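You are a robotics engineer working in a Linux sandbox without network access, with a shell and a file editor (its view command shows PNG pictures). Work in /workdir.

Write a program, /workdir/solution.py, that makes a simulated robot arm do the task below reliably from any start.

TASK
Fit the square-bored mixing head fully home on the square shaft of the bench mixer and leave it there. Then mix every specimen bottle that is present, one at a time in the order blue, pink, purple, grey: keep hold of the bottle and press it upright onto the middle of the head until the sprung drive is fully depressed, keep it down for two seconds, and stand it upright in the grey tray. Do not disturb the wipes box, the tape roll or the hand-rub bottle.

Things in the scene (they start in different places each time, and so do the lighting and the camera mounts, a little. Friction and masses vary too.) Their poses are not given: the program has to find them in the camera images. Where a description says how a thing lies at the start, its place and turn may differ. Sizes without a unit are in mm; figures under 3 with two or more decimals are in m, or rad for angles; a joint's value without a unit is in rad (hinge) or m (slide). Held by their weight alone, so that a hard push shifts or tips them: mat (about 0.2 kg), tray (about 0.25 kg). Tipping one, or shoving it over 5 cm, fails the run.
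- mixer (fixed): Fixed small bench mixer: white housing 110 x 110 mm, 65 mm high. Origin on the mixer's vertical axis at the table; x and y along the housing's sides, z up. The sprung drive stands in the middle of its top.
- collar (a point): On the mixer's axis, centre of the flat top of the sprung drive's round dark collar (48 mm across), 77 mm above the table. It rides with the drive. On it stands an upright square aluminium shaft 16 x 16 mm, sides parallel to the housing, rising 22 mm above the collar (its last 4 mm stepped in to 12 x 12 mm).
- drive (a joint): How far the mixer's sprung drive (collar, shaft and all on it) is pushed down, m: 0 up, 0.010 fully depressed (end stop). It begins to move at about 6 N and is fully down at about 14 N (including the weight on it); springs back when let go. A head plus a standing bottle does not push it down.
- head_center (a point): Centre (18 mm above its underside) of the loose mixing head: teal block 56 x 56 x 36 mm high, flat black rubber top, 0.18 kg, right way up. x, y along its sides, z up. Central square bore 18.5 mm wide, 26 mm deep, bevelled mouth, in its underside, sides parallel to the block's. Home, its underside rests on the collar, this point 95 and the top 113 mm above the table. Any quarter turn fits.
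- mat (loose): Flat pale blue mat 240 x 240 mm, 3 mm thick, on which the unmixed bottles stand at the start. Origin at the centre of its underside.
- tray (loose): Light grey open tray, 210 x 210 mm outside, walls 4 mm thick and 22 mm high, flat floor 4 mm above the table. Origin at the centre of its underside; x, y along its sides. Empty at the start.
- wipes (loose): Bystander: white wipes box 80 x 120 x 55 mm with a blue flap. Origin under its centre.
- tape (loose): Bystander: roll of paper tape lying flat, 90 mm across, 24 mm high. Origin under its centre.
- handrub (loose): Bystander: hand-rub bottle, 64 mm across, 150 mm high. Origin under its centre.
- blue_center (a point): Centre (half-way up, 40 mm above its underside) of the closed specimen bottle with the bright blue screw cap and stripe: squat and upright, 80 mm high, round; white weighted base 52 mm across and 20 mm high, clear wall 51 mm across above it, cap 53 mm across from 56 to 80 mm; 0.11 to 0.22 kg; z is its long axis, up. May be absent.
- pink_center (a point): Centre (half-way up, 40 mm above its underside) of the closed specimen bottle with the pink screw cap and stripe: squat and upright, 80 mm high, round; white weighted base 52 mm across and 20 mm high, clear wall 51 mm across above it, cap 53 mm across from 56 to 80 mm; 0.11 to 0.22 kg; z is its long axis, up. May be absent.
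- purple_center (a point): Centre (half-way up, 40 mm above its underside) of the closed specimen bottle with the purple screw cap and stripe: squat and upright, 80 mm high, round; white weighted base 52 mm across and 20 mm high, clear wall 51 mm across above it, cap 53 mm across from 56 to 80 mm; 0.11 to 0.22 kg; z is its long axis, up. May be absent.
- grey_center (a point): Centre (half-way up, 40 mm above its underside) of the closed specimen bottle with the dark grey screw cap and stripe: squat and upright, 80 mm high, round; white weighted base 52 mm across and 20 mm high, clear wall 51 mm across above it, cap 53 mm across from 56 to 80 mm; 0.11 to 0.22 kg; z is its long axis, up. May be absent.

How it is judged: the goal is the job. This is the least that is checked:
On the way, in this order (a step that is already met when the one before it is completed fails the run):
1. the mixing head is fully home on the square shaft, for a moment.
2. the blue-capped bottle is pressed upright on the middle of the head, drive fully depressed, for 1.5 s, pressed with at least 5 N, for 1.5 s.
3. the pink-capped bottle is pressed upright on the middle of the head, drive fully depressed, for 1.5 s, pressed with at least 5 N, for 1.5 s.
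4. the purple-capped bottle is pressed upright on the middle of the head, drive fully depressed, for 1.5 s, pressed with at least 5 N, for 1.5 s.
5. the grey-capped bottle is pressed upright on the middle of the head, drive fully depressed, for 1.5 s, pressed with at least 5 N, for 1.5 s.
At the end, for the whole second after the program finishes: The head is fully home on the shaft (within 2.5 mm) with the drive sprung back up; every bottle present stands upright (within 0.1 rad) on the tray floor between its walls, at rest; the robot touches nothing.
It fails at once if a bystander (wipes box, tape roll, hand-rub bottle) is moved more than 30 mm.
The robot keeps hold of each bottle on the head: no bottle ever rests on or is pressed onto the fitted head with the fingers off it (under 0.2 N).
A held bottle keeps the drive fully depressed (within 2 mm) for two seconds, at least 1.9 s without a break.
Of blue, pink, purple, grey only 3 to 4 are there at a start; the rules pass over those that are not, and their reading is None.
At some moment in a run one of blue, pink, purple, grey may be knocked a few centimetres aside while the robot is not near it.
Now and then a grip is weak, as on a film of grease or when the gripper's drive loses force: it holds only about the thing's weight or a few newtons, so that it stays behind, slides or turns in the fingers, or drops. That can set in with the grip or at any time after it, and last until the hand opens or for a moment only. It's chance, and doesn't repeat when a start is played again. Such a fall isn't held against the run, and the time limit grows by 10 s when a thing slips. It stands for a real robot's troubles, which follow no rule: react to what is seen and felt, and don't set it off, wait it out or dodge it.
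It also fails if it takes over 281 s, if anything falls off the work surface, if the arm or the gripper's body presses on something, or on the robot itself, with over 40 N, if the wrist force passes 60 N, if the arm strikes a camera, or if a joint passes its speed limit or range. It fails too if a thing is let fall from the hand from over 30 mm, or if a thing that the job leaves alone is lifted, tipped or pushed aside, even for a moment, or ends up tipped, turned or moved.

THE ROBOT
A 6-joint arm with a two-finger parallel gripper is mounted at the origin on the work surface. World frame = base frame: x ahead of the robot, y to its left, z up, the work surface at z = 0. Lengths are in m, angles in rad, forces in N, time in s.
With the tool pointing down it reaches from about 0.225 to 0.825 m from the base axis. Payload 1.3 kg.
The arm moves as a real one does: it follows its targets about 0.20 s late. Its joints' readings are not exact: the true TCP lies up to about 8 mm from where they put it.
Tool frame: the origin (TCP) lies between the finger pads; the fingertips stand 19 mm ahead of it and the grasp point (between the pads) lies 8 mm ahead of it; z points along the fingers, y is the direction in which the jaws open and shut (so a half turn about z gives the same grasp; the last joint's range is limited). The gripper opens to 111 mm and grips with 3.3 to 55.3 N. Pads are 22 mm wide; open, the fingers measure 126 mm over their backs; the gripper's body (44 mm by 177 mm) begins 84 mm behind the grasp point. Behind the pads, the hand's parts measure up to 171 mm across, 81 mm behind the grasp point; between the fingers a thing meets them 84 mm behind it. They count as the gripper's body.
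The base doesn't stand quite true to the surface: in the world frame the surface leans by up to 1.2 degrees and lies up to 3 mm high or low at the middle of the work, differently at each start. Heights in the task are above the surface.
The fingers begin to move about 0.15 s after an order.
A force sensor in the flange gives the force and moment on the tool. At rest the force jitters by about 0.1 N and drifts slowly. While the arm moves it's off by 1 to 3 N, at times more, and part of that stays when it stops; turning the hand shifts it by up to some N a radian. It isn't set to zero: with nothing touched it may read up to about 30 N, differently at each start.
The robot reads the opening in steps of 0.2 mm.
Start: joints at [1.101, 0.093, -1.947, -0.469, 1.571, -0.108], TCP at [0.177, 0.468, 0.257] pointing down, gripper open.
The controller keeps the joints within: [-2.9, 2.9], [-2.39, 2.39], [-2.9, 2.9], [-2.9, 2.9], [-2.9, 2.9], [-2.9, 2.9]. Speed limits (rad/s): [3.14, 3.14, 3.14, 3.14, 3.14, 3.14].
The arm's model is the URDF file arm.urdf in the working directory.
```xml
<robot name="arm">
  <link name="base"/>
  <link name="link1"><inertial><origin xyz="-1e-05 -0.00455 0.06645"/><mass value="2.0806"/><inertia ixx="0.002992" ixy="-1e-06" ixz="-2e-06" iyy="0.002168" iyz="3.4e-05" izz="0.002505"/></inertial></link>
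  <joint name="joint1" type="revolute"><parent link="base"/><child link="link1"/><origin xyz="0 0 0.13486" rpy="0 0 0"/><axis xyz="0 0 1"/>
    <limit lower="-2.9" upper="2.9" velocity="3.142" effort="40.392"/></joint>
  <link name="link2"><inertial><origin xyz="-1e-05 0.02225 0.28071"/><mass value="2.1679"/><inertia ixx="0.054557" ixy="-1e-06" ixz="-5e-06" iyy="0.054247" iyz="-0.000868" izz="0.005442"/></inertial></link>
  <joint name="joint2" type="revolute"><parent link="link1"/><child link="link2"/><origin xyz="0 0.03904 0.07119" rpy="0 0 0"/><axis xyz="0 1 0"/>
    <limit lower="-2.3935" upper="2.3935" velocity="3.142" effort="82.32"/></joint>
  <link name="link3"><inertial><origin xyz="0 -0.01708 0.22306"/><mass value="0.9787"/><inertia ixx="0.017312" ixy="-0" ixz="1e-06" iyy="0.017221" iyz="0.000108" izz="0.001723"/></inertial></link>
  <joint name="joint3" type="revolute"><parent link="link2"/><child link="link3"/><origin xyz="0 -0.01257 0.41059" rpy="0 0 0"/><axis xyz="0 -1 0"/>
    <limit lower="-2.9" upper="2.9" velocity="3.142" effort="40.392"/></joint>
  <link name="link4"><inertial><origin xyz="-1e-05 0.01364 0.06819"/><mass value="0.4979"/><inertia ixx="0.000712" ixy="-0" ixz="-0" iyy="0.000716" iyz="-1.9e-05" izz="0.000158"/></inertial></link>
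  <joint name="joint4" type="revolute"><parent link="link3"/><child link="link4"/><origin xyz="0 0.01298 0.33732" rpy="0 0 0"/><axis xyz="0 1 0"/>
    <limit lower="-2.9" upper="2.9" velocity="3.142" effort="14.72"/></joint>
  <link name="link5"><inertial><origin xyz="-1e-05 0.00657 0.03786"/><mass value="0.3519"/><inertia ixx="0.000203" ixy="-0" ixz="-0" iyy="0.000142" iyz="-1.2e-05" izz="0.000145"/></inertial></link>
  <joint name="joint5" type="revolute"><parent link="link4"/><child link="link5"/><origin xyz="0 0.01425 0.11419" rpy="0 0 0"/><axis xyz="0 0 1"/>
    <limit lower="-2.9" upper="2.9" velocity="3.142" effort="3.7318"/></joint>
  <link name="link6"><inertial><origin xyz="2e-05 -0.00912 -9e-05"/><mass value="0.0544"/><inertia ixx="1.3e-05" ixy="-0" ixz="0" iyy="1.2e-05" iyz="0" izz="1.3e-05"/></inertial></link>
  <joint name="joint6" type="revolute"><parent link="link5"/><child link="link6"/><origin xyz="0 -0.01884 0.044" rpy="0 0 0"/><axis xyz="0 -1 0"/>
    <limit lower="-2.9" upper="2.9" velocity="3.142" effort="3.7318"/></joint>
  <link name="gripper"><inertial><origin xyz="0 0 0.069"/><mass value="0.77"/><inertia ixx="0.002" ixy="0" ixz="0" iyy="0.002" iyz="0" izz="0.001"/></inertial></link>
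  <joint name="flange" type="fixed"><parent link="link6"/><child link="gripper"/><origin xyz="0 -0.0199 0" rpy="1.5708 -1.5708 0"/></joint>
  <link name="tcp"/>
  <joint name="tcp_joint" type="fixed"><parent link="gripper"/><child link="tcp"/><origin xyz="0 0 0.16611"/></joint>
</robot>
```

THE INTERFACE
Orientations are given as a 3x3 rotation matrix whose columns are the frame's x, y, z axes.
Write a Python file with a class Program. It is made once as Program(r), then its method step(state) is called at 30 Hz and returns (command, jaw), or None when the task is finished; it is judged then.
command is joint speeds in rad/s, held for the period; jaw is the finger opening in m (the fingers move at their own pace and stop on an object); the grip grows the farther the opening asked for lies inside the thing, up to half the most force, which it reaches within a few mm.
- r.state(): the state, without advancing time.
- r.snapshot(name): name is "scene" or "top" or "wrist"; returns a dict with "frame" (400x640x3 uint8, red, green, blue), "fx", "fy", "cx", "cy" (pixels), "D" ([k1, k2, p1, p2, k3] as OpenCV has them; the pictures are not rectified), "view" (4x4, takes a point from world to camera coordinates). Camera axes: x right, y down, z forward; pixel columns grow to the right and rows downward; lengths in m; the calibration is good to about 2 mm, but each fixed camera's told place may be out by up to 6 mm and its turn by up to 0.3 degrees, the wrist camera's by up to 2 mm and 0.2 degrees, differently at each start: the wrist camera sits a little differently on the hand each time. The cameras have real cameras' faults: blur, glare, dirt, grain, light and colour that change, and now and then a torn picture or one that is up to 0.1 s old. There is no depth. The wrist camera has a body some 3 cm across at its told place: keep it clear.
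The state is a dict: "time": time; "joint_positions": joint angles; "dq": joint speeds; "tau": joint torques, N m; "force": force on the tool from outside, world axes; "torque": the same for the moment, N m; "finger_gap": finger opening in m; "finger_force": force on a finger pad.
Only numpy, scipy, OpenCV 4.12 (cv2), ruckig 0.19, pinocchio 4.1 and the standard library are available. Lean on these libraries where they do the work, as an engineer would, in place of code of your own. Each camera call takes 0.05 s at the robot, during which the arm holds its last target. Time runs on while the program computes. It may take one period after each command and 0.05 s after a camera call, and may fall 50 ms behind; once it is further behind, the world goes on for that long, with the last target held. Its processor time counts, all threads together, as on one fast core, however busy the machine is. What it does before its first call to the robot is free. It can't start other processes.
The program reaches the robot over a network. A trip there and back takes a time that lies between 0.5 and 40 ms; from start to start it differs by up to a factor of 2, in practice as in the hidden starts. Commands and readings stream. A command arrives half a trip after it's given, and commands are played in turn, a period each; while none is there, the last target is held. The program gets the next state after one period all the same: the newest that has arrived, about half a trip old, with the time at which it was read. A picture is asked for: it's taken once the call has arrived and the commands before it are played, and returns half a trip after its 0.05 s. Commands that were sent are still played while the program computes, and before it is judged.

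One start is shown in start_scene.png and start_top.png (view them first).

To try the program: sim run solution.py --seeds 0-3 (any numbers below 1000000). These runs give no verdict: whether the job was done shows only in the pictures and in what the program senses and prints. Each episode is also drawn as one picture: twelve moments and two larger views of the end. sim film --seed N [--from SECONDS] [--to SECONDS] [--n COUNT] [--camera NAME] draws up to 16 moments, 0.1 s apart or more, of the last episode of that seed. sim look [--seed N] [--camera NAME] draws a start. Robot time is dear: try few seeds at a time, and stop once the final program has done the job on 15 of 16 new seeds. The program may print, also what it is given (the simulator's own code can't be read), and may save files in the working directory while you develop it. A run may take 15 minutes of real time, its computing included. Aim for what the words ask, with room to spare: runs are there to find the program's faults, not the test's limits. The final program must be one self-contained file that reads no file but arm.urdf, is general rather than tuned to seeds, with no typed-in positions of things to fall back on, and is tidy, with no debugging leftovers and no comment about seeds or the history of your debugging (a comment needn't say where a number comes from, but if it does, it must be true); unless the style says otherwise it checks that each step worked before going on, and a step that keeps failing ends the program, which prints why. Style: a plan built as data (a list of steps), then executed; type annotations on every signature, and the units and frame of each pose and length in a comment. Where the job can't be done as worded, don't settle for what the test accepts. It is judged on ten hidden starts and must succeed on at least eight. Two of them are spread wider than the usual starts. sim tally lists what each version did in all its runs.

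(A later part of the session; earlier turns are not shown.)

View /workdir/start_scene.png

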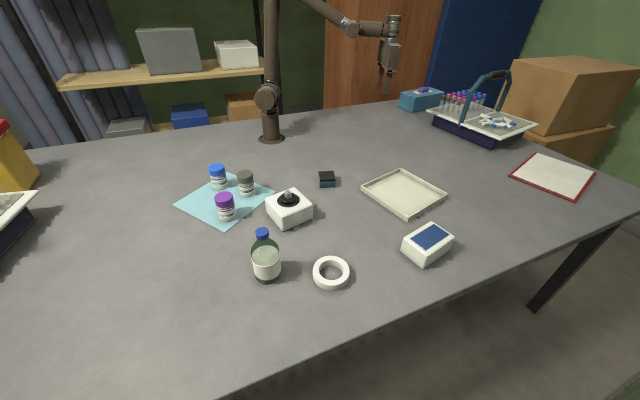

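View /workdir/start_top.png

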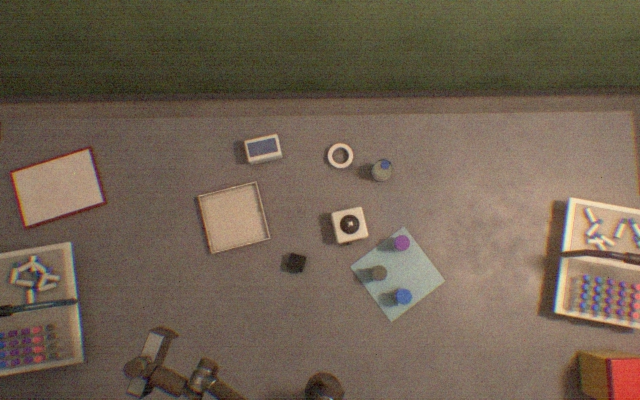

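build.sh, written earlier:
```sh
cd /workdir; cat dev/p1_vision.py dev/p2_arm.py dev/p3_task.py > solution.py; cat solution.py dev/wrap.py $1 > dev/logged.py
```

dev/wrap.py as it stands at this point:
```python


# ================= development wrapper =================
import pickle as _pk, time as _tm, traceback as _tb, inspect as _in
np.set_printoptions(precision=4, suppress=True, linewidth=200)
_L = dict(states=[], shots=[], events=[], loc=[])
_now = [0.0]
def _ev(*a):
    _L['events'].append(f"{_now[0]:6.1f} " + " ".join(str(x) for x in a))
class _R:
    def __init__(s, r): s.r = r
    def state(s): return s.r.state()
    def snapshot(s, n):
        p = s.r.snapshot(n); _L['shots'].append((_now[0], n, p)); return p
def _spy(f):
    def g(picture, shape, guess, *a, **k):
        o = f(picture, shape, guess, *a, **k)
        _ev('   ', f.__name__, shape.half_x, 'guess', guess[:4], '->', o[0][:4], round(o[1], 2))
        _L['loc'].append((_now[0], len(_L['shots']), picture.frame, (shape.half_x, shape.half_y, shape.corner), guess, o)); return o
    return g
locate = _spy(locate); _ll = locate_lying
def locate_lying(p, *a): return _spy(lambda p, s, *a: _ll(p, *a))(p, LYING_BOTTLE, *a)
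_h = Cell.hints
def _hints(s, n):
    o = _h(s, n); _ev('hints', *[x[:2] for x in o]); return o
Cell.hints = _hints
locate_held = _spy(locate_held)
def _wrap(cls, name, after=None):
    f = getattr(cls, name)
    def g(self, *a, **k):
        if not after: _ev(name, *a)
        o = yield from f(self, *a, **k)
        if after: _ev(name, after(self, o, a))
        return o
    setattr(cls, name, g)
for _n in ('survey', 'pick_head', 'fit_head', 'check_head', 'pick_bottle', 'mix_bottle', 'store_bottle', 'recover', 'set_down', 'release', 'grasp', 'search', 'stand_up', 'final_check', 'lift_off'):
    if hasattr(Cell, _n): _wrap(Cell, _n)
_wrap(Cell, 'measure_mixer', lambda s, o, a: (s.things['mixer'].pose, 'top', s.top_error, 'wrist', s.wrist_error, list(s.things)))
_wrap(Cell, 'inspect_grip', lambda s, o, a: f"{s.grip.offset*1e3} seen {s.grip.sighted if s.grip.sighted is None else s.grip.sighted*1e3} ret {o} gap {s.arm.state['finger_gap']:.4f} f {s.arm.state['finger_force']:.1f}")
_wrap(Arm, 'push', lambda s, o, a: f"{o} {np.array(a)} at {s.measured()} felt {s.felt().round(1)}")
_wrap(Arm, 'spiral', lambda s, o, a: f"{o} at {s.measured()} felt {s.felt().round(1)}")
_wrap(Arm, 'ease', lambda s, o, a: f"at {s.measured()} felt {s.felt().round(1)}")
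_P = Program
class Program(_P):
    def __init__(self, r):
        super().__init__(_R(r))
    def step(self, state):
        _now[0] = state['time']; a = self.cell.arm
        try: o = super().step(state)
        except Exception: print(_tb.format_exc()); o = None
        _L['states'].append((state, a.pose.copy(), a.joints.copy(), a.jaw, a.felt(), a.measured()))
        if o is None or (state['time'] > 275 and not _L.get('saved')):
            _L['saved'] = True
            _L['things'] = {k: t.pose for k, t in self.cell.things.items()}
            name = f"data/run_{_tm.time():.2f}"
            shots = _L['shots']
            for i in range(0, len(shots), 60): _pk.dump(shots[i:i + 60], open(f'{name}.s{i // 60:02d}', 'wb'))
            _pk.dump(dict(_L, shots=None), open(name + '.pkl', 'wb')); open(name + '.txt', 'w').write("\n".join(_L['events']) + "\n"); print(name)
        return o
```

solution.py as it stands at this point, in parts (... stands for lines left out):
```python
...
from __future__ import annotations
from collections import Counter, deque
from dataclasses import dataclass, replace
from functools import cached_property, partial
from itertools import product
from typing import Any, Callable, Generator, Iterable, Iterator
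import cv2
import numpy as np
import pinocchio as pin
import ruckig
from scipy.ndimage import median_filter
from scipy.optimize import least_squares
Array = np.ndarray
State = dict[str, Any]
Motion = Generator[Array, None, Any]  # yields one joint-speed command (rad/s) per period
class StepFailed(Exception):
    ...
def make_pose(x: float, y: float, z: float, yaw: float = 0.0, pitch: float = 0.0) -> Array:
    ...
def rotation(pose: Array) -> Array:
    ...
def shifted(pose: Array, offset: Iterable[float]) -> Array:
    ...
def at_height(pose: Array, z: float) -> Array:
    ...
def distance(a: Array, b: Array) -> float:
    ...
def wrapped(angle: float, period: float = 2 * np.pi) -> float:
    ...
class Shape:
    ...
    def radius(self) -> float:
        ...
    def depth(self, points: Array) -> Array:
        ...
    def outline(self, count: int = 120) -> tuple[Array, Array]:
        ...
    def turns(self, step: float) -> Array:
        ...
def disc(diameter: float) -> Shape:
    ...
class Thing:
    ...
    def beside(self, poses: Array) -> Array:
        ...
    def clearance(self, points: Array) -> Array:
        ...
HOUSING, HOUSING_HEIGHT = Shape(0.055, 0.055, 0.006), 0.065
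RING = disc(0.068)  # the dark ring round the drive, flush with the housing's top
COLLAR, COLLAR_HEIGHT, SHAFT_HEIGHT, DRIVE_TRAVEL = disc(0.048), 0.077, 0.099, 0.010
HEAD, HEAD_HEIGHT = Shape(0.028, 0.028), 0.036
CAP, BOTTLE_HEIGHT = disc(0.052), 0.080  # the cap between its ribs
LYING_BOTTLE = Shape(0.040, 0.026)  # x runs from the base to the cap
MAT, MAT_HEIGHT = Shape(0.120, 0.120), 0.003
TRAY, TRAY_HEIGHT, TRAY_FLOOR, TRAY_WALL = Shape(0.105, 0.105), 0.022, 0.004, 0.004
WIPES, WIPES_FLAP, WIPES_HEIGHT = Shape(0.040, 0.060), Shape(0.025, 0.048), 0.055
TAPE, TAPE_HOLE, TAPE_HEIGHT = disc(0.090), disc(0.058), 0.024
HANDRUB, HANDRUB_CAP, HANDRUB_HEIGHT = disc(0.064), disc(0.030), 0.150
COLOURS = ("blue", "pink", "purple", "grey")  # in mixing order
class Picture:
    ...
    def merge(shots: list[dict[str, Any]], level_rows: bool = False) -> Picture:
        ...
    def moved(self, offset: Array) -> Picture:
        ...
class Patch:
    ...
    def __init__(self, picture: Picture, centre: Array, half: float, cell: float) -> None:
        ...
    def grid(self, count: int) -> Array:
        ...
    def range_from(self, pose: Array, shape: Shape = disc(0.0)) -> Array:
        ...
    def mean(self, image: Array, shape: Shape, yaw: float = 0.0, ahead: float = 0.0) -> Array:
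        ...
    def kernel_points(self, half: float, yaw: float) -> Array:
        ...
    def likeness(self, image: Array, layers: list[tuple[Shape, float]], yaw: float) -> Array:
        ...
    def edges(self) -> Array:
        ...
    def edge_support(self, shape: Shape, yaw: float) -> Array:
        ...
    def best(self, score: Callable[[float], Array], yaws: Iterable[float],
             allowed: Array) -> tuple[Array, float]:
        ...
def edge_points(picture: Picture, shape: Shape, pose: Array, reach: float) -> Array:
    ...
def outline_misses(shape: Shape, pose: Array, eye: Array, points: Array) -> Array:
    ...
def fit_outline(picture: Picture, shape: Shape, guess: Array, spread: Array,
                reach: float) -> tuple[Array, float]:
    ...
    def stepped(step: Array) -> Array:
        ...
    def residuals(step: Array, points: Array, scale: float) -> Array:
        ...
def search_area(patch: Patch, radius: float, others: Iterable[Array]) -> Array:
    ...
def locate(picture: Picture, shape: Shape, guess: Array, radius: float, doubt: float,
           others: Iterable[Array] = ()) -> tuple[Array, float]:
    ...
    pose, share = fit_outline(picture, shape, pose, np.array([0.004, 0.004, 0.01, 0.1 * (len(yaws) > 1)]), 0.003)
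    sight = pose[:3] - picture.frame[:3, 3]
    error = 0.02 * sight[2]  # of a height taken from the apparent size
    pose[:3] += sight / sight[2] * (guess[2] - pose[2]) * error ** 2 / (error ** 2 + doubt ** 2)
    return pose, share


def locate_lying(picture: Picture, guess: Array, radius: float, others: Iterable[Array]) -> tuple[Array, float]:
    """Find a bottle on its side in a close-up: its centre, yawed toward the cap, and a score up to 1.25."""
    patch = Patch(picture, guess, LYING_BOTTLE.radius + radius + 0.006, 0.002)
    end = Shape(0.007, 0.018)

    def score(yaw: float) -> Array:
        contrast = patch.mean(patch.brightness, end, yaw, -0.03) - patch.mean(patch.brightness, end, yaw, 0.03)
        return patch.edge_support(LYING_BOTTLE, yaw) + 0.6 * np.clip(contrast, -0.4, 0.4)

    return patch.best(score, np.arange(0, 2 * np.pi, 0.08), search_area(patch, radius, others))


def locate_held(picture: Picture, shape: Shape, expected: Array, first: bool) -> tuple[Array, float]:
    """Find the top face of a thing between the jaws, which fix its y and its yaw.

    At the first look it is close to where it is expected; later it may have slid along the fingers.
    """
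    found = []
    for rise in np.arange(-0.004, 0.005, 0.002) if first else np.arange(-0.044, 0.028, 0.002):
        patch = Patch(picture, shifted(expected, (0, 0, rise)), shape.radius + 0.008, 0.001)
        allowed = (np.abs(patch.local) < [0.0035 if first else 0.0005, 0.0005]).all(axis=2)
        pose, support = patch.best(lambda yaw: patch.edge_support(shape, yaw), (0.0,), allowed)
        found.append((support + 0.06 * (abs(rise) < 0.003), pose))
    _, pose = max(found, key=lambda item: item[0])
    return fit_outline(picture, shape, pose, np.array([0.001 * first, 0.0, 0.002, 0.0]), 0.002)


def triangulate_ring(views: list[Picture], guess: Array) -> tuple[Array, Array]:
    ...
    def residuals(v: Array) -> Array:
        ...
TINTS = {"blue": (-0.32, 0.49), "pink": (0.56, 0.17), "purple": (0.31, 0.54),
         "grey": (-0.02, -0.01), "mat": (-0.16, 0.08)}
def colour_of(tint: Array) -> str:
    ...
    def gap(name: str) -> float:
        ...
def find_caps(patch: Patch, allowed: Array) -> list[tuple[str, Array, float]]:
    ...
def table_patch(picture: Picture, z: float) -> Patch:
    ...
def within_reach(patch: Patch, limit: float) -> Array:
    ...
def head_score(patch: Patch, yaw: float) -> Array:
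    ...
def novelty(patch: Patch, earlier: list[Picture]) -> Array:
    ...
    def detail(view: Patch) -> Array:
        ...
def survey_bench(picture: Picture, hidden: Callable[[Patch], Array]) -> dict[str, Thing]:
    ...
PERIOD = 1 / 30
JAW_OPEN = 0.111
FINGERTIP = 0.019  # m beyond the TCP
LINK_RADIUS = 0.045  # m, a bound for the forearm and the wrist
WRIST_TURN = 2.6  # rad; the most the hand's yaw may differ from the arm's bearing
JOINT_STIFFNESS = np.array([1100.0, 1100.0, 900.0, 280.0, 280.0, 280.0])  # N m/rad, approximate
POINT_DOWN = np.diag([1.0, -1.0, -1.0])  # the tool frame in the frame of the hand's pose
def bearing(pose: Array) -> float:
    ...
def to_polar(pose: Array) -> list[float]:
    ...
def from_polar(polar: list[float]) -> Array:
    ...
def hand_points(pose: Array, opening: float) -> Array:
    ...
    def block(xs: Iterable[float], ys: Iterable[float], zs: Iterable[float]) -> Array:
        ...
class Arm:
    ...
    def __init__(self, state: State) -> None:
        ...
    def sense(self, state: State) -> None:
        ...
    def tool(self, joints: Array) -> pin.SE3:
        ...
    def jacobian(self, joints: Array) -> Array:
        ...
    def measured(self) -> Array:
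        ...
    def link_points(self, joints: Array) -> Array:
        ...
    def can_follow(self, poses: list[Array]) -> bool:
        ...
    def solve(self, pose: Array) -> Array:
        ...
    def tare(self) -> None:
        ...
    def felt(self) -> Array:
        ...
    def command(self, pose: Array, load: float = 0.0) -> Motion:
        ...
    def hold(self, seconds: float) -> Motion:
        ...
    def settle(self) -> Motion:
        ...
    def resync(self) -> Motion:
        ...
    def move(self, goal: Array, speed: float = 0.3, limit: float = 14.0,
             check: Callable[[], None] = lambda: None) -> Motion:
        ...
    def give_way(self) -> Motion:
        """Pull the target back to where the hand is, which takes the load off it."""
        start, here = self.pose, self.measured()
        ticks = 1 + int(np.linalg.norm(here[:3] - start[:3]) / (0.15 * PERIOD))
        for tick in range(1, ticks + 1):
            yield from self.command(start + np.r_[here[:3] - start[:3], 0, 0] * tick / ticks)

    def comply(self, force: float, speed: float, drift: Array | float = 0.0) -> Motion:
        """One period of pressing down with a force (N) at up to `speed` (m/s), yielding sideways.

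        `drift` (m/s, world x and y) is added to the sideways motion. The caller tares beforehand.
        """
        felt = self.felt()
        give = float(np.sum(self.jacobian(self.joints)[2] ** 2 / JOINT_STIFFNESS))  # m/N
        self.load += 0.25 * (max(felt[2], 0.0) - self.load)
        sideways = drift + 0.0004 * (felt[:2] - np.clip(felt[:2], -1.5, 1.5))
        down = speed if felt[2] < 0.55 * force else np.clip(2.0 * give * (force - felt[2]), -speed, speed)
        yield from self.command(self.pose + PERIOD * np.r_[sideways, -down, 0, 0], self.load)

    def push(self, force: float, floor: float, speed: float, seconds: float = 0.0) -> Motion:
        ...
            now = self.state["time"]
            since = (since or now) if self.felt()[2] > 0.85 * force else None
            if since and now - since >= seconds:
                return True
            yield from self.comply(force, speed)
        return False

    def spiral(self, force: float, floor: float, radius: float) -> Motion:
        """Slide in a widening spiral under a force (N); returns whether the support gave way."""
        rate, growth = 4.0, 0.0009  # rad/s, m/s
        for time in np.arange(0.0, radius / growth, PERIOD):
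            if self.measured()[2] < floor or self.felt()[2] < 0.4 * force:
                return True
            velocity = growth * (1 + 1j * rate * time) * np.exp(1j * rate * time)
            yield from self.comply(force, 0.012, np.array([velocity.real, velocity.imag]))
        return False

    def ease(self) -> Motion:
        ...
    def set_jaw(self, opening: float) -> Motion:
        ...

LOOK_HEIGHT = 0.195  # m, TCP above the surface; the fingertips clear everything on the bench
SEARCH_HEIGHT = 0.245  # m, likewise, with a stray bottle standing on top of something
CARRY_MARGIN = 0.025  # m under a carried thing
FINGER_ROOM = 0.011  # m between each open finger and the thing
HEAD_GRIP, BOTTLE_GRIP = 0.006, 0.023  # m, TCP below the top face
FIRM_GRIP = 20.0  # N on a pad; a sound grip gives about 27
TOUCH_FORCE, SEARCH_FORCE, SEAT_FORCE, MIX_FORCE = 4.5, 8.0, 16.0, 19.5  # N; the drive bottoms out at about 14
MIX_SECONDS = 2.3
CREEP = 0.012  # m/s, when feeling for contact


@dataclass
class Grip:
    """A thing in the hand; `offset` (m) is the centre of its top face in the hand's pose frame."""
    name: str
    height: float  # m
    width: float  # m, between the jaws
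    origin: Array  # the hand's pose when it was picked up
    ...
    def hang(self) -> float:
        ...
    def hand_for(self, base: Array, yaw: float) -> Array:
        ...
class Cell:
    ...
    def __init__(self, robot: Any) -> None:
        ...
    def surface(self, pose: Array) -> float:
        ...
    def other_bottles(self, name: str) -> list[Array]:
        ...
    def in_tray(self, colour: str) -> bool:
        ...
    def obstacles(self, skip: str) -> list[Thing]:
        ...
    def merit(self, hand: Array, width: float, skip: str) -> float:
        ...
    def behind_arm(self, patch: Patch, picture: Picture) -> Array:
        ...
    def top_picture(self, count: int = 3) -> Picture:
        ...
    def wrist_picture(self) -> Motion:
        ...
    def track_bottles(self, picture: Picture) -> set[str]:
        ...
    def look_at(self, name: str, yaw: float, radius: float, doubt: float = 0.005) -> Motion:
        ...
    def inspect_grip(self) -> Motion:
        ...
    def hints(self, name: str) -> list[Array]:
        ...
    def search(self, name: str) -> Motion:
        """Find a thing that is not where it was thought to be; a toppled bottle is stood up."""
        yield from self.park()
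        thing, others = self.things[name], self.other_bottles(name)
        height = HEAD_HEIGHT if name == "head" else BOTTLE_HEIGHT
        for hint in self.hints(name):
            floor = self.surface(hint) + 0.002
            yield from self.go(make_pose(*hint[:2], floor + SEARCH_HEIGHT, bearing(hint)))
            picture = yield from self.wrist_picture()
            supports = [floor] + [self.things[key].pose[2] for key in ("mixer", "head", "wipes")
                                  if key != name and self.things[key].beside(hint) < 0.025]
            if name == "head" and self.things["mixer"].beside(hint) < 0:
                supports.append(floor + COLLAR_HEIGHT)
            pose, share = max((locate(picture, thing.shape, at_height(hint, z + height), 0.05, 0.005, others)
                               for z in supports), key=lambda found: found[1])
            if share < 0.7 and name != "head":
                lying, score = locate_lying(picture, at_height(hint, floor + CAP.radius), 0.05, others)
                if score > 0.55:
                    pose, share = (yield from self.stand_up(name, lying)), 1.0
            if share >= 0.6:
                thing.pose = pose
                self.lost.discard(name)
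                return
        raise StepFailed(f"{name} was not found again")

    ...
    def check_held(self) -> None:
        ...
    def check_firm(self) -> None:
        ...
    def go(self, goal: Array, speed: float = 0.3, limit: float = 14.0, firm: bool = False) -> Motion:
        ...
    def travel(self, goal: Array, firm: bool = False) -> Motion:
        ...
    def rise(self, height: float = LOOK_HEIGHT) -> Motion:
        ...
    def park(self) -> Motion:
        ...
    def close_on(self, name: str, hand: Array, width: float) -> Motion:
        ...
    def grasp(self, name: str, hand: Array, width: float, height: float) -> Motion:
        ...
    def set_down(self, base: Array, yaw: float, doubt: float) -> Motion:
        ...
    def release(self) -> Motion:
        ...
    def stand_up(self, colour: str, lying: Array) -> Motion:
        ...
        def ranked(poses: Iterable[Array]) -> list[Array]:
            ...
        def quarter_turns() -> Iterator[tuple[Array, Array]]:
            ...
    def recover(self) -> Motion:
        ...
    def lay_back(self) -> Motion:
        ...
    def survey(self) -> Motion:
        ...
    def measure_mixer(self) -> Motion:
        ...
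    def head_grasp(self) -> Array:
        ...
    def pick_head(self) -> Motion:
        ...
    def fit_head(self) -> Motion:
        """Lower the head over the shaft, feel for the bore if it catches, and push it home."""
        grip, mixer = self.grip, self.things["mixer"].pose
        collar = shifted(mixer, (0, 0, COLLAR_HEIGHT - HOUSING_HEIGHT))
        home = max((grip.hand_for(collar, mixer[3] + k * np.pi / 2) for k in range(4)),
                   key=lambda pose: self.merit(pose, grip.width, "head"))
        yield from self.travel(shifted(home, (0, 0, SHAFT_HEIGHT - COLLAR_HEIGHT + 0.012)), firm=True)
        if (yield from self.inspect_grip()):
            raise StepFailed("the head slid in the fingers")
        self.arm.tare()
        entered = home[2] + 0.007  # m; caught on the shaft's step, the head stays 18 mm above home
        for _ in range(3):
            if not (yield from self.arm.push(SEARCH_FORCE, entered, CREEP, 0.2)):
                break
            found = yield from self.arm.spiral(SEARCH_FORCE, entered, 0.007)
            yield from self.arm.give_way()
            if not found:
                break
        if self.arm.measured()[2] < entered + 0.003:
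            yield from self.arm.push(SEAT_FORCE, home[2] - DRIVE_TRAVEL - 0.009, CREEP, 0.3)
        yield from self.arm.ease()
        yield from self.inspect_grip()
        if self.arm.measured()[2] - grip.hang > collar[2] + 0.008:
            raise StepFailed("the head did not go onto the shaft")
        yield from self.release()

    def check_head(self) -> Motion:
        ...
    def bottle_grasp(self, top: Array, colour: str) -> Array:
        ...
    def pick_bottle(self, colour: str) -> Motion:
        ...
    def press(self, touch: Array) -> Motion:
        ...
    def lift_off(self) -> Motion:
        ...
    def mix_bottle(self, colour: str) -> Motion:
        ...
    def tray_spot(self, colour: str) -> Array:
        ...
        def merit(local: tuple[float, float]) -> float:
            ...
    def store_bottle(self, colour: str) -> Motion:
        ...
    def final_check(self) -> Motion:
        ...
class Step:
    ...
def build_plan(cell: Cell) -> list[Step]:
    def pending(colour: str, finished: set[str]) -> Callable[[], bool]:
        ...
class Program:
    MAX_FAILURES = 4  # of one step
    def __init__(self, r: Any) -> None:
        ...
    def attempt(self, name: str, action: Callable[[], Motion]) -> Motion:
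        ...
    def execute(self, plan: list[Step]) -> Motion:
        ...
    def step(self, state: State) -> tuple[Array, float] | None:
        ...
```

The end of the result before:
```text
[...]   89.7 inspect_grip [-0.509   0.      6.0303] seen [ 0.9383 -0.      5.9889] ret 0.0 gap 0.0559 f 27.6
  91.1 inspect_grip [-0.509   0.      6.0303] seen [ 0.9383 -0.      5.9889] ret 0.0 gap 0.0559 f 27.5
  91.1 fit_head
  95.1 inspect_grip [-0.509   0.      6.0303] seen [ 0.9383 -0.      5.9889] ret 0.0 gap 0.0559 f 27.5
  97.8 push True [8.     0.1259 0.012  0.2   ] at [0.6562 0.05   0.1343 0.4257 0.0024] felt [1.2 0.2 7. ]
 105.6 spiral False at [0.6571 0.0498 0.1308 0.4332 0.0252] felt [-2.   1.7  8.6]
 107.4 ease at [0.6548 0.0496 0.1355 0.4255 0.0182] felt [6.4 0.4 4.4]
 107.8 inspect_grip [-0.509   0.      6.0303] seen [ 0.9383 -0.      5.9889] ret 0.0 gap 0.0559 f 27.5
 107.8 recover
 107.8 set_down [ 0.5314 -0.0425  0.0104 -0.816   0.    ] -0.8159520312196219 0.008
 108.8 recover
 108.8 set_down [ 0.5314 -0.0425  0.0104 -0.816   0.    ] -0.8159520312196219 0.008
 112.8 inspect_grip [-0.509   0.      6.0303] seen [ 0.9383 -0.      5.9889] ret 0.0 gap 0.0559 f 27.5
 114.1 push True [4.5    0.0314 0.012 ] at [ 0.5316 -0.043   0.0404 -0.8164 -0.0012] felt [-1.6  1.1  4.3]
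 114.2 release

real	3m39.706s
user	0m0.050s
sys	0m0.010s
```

```bash
cd /workdir; python3 - <<'E'
exec(open('dev/ld.py').read())
trace(0,31.5,40,5); print(); trace(4,74,78,5)
A=locs(4,70,108); B=locs(4,150,195)
sheet([A[1],A[3],A[4],B[1],B[3],B[4]])
E
sim film --seed 4 --from 70 --to 106 --n 16
```

View /workdir/m.png

```text
31.6 [656.3  49.8 133.1] [656.3  50.  135.6] 0.001 0.002 [-3.1  0.6  6.7] 55.9 27.6
31.8 [656.3  49.8 132.8] [656.2  49.9 135.3] 0.000 0.002 [-1.7  1.1  6.9] 55.9 27.6
31.9 [656.4  49.8 132.7] [656.   49.9 135.2] -0.000 0.003 [0.9 1.  7.2] 55.9 27.6
32.1 [656.4  50.  132.5] [655.8  49.8 134.8] -0.012 0.004 [2.7 1.  7.2] 55.9 27.6
32.3 [656.4  50.2 132.4] [655.7  49.8 134.6] -0.006 0.005 [4.6 1.  7.3] 55.9 27.6
32.5 [656.3  50.1 132.2] [655.7  49.8 134.4] -0.004 0.005 [5.1 1.4 7.3] 55.9 27.6
32.6 [656.2  49.8 132.1] [655.6  49.8 134.1] -0.002 0.003 [5.  0.8 7.6] 55.9 27.6
32.8 [656.5  49.3 132.1] [655.6  49.8 134. ] -0.002 0.003 [5.1 0.5 8.3] 55.9 27.6
33.0 [657.1  48.8 132.2] [655.6  49.8 133.9] -0.001 0.003 [5.  0.6 8.1] 55.9 27.6
33.1 [658.1  48.7 132.3] [655.6  49.8 133.6] -0.001 0.004 [5.9 1.1 8.9] 55.9 27.6
33.3 [659.1  49.2 132.5] [655.3  49.8 132.9] -0.000 0.006 [6.6 1.2 8.9] 55.9 27.6
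33.5 [659.7  50.1 132.8] [655.5  49.8 132.6] -0.000 0.009 [5.8 1.3 9.2] 55.9 27.6
33.6 [659.6  51.  133. ] [655.7  49.8 132.3] -0.000 0.011 [4.6 1.3 8.8] 55.9 27.6
33.8 [658.8  51.5 133.2] [655.7  49.9 132.3] -0.000 0.012 [4.6 1.  8.6] 55.9 27.6
34.0 [657.9  51.3 133.4] [655.7  49.9 132.3] -0.001 0.012 [4.3 0.3 9.4] 55.9 27.6
34.1 [657.2  50.4 133.7] [655.7  49.9 132.3] -0.001 0.012 [4.7 0.6 9.2] 55.9 27.6
34.3 [657.3  49.  134. ] [655.7  49.9 132.3] -0.001 0.012 [4.4 0.6 9.4] 55.9 27.6
34.5 [658.4  47.8 134.2] [655.7  49.9 132.3] 0.000 0.012 [4.3 0.2 9.3] 55.9 27.6
34.6 [660.1  47.3 134.6] [655.7  49.9 132.3] 0.002 0.012 [4.8 0.5 9.4] 55.9 27.6
34.8 [661.9  47.9 135. ] [655.7  49.9 132.5] 0.003 0.013 [5.7 0.7 9.6] 55.9 27.6
35.0 [663.   49.5 135.2] [655.9  49.9 133.1] 0.003 0.017 [4.6 0.5 8.4] 55.9 27.6
35.1 [662.9  51.4 135.2] [656.1  49.9 132.6] 0.003 0.022 [4.7 0.5 8.3] 55.9 27.6
35.3 [661.6  52.7 135.3] [656.2  49.9 132.2] 0.000 0.023 [3.3 0.7 8.8] 55.9 27.6
35.5 [659.7  52.9 135.5] [656.2  50.  132.2] -0.001 0.024 [3.4 0.1 8.6] 55.9 27.6
35.6 [658.   51.6 135.6] [656.1  50.  132.2] -0.002 0.023 [ 3.9 -0.1  8.9] 55.9 27.6
35.8 [657.5  49.5 135.9] [656.   49.9 131.5] -0.003 0.019 [3.7 0.1 9.5] 55.9 27.6
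36.0 [658.5  47.2 136.3] [655.9  49.9 131.3] -0.001 0.017 [ 4.1  0.6 10.3] 55.9 27.6
36.1 [660.8  46.  136.9] [655.9  49.9 131.6] 0.002 0.016 [ 4.6  1.  10.6] 55.9 27.6
36.3 [663.6  46.3 137.4] [655.9  49.8 131.9] 0.004 0.017 [5.8 1.3 9.5] 55.9 27.6
36.5 [665.7  48.2 137.5] [656.2  49.8 132.8] 0.004 0.022 [3.6 1.6 8.1] 55.9 27.6
36.6 [666.1  51.  137.6] [656.5  49.9 132.9] 0.005 0.028 [2.1 1.8 8.7] 55.9 27.6
36.8 [664.5  53.4 137.7] [656.8  50.  132.1] 0.002 0.030 [-0.1  0.8  8.7] 55.9 27.6
37.0 [661.7  54.4 138. ] [656.8  50.1 132.2] 0.000 0.032 [1.4 0.7 9.3] 55.9 27.6
37.1 [658.8  53.4 138.2] [656.6  50.3 132.1] -0.001 0.033 [1.8 0.3 9. ] 55.9 27.6
37.3 [657.3  50.7 138.5] [656.2  50.  132. ] -0.004 0.026 [ 4.5 -0.4  9. ] 55.9 27.6
37.5 [657.8  47.5 138.6] [655.8  49.9 133.2] -0.003 0.019 [5.8 0.4 8.3] 55.9 27.5
37.6 [660.5  45.1 138.6] [655.7  49.8 133.5] 0.000 0.017 [6.4 0.7 7.7] 55.9 27.6
37.8 [664.2  44.6 138.6] [655.8  49.7 133.5] 0.004 0.016 [5.9 0.6 8.2] 55.9 27.6
38.0 [667.5  46.4 138.6] [656.1  49.7 134.5] 0.005 0.022 [4.7 2.4 7.4] 55.9 27.6
38.1 [668.8  49.9 138.5] [657.1  49.8 133. ] 0.009 0.029 [-2.6  1.9  7.9] 55.9 27.6
38.3 [667.6  53.5 138.7] [657.6  49.9 131.5] 0.019 0.033 [-4.6  1.7  9. ] 55.9 27.6
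38.5 [664.2  55.7 139.1] [657.6  50.2 131.5] 0.016 0.036 [-4.5  0.7  9.5] 55.9 27.6
38.6 [660.1  55.4 139.4] [657.6  50.4 131.6] 0.014 0.038 [-4.4  0.3  9.3] 55.9 27.6
38.8 [657.   52.8 139.6] [656.9  50.3 132.4] 0.012 0.033 [1.7 0.1 8.3] 55.9 27.6
39.0 [656.5  48.7 139.5] [656.   50.  134.4] -0.004 0.024 [5.9 1.3 7.2] 55.9 27.5
39.1 [658.7  45.  139.2] [654.7  49.7 135.6] 0.000 0.019 [5.4 2.2 6.5] 55.9 27.5
39.3 [662.9  43.3 138.8] [654.7  49.4 135.6] 0.004 0.017 [5.  2.4 6.2] 55.9 27.6
39.5 [667.4  44.5 138.4] [655.   49.3 136. ] 0.006 0.017 [2.2 2.8 6.3] 55.9 27.6
39.6 [670.   48.3 138.1] [656.4  49.2 133.5] 0.021 0.025 [-6.6  3.9  8.6] 55.9 27.6
39.8 [656.4  49.3 133.6] [657.   49.3 131.3] 0.018 0.030 [-10.6   3.4   9.6] 55.9 27.6
40.0 [655.9  49.5 135.8] [656.2  49.3 129.7] 0.013 0.017 [-4.6  4.  10.3] 55.9 27.6

74.2 [415.1  13.  107.7] [417.4  13.9 141. ] 0.001 0.548 [ 1.7  0.4 -0.5] 74.0 0.0
74.3 [415.1  13.  102.3] [417.1  13.9 118.5] 0.001 0.549 [ 1.8  0.1 -1.5] 74.0 0.0
74.5 [415.1  13.  102.2] [416.3  13.8 106.6] 0.001 0.550 [ 2.3 -0.4 -1.5] 74.0 0.0
74.7 [415.1  13.  102.2] [415.7  13.8 103.4] 0.001 0.550 [ 3.   0.6 -1.1] 74.0 0.0
74.8 [415.1  13.  102.2] [415.3  13.8 102.6] 0.001 0.550 [ 2.6  0.1 -0.7] 74.0 0.0
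75.0 [415.1  13.  101.6] [415.1  13.8 102.3] 0.001 0.550 [ 2.6  0.3 -1.2] 74.0 0.0
75.2 [415.1  13.   95.6] [415.1  13.8 101.8] 0.001 0.550 [ 2.3 -0.2 -0.6] 74.0 0.0
75.3 [415.1  13.   88.9] [415.   13.8  97.7] 0.001 0.551 [ 2.8 -0.  -1.2] 74.0 0.0
75.5 [415.1  13.   82.2] [414.9  13.8  91.6] 0.001 0.551 [ 1.8  0.9 -1.1] 74.0 0.0
75.7 [415.1  13.   75.6] [414.9  13.8  85. ] 0.001 0.551 [ 2.1 -0.7 -1.2] 74.0 0.0
75.8 [415.1  13.   68.9] [414.9  13.8  78.4] 0.001 0.551 [ 1.9  0.2 -1.4] 74.0 0.0
76.0 [415.1  13.   62.2] [415.   13.7  71.8] -0.000 0.551 [1.9 0.9 1. ] 74.0 2.2
76.2 [415.1  13.   55.6] [415.3  11.3  65.5] -0.009 0.550 [ 2.8 -0.7 -0.6] 74.0 0.4
76.3 [415.1  13.   48.9] [414.8  12.3  58.4] -0.004 0.552 [ 2.6 -0.2 -0.5] 74.0 0.3
76.5 [415.1  13.   42.9] [414.8  13.1  51.6] -0.002 0.551 [ 2.4  0.3 -0.7] 74.0 0.1
76.7 [415.1  13.   42.2] [414.7  13.5  45.5] -0.000 0.552 [ 2.5 -0.  -0.8] 74.0 0.1
76.8 [415.1  13.   42.2] [414.8  13.9  42.7] 0.000 0.551 [ 1.6  1.  -1.2] 74.0 0.0
77.0 [415.1  13.   42.2] [415.   15.5  42.2] 0.001 0.550 [ 1.3  0.7 -1.8] 74.0 0.0
77.2 [415.1  13.   42.2] [415.   14.6  42.1] 0.001 0.551 [ 1.7  0.3 -1.6] 74.0 0.0
77.3 [415.1  13.   42.2] [415.1  14.8  42.1] 0.001 0.550 [ 1.8  1.1 -1.3] 59.2 1.1
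77.5 [415.1  13.   42.2] [415.2  14.2  42.2] 0.002 0.550 [ 2.7  0.1 -0.9] 35.4 0.4
77.7 [415.1  13.   42.2] [415.1  14.5  42.1] 0.002 0.550 [ 2.8  0.6 -1. ] 32.0 1.1
77.8 [415.1  13.   42.2] [415.1  14.5  42.1] 0.002 0.550 [ 2.6  0.2 -1.3] 32.0 1.2
picture: /workdir/pics/part_0_4.png
```

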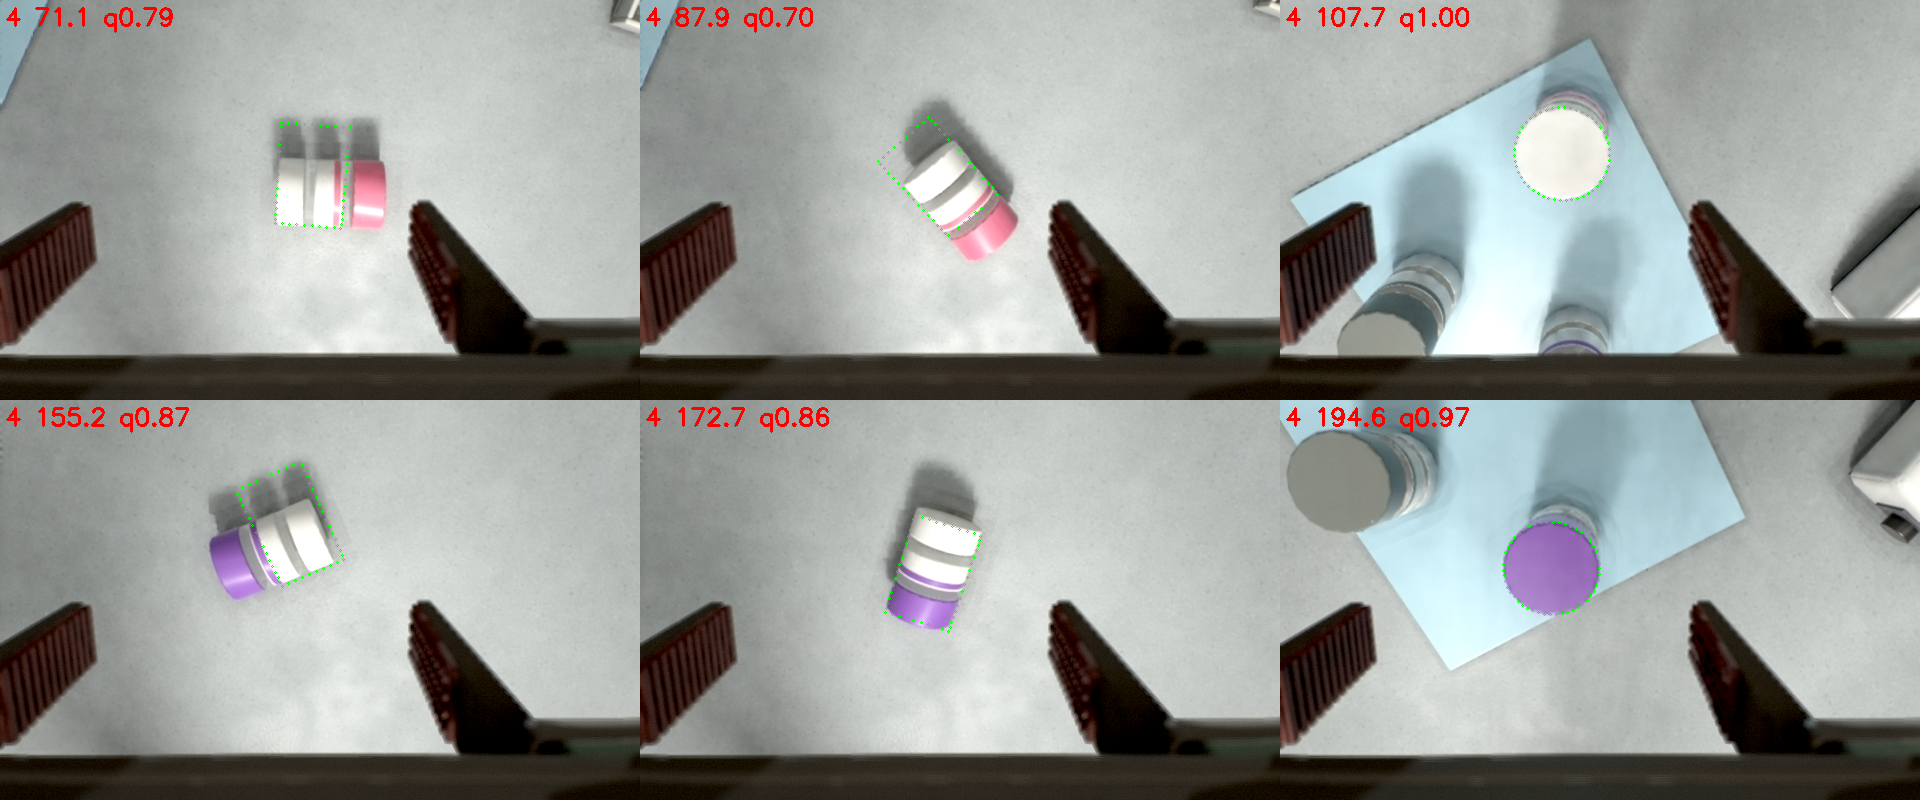

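```bash
cd /workdir; python3 - <<'E'
exec(open('dev/ed.py').read())
between(V,'def locate_lying','def locate_held','''def locate_lying(picture: Picture, colour: str, guess: Array, radius: float,
                 others: Iterable[Array]) -> tuple[Array, float]:
    """Find a bottle on its side in a close-up: its centre, yawed toward the cap, and a score.

    The outline is sought level with the axis; base, label, stripe and cap along the bottle's back.
    """
    half = LYING_BOTTLE.radius + radius + 0.006
    patch, back = (Patch(picture, shifted(guess, (0, 0, rise)), half, 0.0015) for rise in (0.0, 0.023))
    white = back.brightness + back.tint.min(axis=2)
    known = np.array(TINTS[colour])
    hue = (back.tint[..., [0, 2]] - back.tint[..., [1]]) @ known * (colour != "grey")

    def score(yaw: float) -> Array:
        def band(image: Array, middle: float, length: float) -> Array:
            return back.mean(image, Shape(length / 2, 0.014), yaw, middle)

        paper = np.minimum(band(white, -0.030, 0.014), band(white, -0.005, 0.010))
        return (patch.edge_support(LYING_BOTTLE, yaw)
                + np.clip(paper - band(white, 0.028, 0.018), -0.4, 0.4)
                + np.clip(paper - band(white, -0.0165, 0.004), -0.15, 0.15)
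                + np.clip(paper - band(white, 0.0045, 0.004), -0.15, 0.15)
                + np.clip(band(hue, 0.028, 0.018) - band(hue, -0.030, 0.014), -0.3, 0.3))

    return patch.best(score, np.arange(0, 2 * np.pi, 0.09), search_area(patch, radius, others))


''')
between(A,'    def spiral','    def ease','')
between(A,'    def comply','        felt = self.felt()','''    def comply(self, force: float, speed: float) -> Motion:
        """One period of pressing down with a force (N) at up to `speed` (m/s), yielding sideways."""
''')
sub(A,"sideways = drift + 0.0004","sideways = 0.0004")
sub(T,"locate_lying(picture, at_height","locate_lying(picture, name, at_height")
between(T,'''        entered = home[2]''','        yield from self.arm.ease()','''        entered = home[2] + 0.007  # m; caught on the shaft's step, the head stays 18 mm above home
        for offset in PROBES:
            if any(offset):
                caught = self.arm.measured()[2]
                yield from self.arm.give_way()
                yield from self.go(at_height(self.arm.pose, caught + 0.009), 0.04, 25.0, firm=True)
                yield from self.go(at_height(shifted(home, (*offset, 0)), caught + 0.009), 0.04, 25.0, firm=True)
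                yield from self.arm.hold(0.3)
            if not (yield from self.arm.push(PROBE_FORCE, entered, CREEP, 0.2)):
                yield from self.arm.push(SEAT_FORCE, home[2] - DRIVE_TRAVEL - 0.009, CREEP, 0.3)
                break
''')
s=open(T).read().replace('SEARCH_FORCE','PROBE_FORCE'); open(T,'w').write(s)
sub(T,"CREEP = 0.012  # m/s, when feeling for contact\n","""CREEP = 0.012  # m/s, when feeling for contact
PROBES = 0.0022 * np.array([(0, 0), (1, 0), (-1, 0), (0, 1), (0, -1),
                            (1, 1), (-1, 1), (-1, -1), (1, -1)])  # m, hand frame: where the bore is tried
""")
sub(W,"def locate_lying(p, *a): return _spy(lambda p, s, *a: _ll(p, *a))(p, LYING_BOTTLE, *a)","def locate_lying(p, c, *a): return _spy(lambda p, s, *a: _ll(p, c, *a))(p, LYING_BOTTLE, *a)")
between(W,"_wrap(Arm, 'spiral'","_wrap(Arm, 'ease'","")
E
sh dev/build.sh; cat > dev/t6.py <<'E'
exec(open('dev/ld.py').read())
import time
ims=[]
for seed in sys.argv[1:]:
  L=load(seed); cols=[e.split()[-1] for e in L['events'] if ' search ' in e]; ts=[float(e.split()[0]) for e in L['events'] if ' search ' in e]
  for t,n,frame,sh,g,(p,q) in L['loc']:
    if sh[0]!=.04: continue
    c=[c for c,tt in zip(cols,ts) if tt<=t][-1]
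    v=replace(Picture.merge([s[2] for s in L['shots'][n-3:n]]),frame=frame); t0=time.process_time(); p,q=locate_lying(v,c,g,.05,[]); dt=time.process_time()-t0
    im=v.rgb.astype('u1')[...,::-1].copy()
    for u in px(v,np.vstack([p[:3]+Shape(*sh).outline(50)[0]@rotation(p)[:,:2].T,[shifted(p,(x,0,0))[:3] for x in(.04,.045,.05,.055)]])): cv2.circle(im,tuple(u.round().astype(int)),1,(0,255,0))
    ims.append(im[40:340,100:500]); print(seed,t,c,p,q,dt)
sheet(ims,4)
E
python3 dev/t6.py 4
```

View /workdir/m.png

```text
4 71.0583 pink [0.4205 0.0045 0.0371 4.86   0.    ] 1.196576686140526 0.86291461
4 87.8667 pink [0.4025 0.0225 0.0371 0.36   0.    ] 0.99889616214653 0.8339628399999999
4 155.1917 purple [0.3785 0.006  0.0371 1.89   0.    ] 1.5345645427703858 0.8123093289999996
4 172.7 purple [ 0.362  -0.015   0.0371  2.79    0.    ] 1.586705732345581 0.8472585699999997
```

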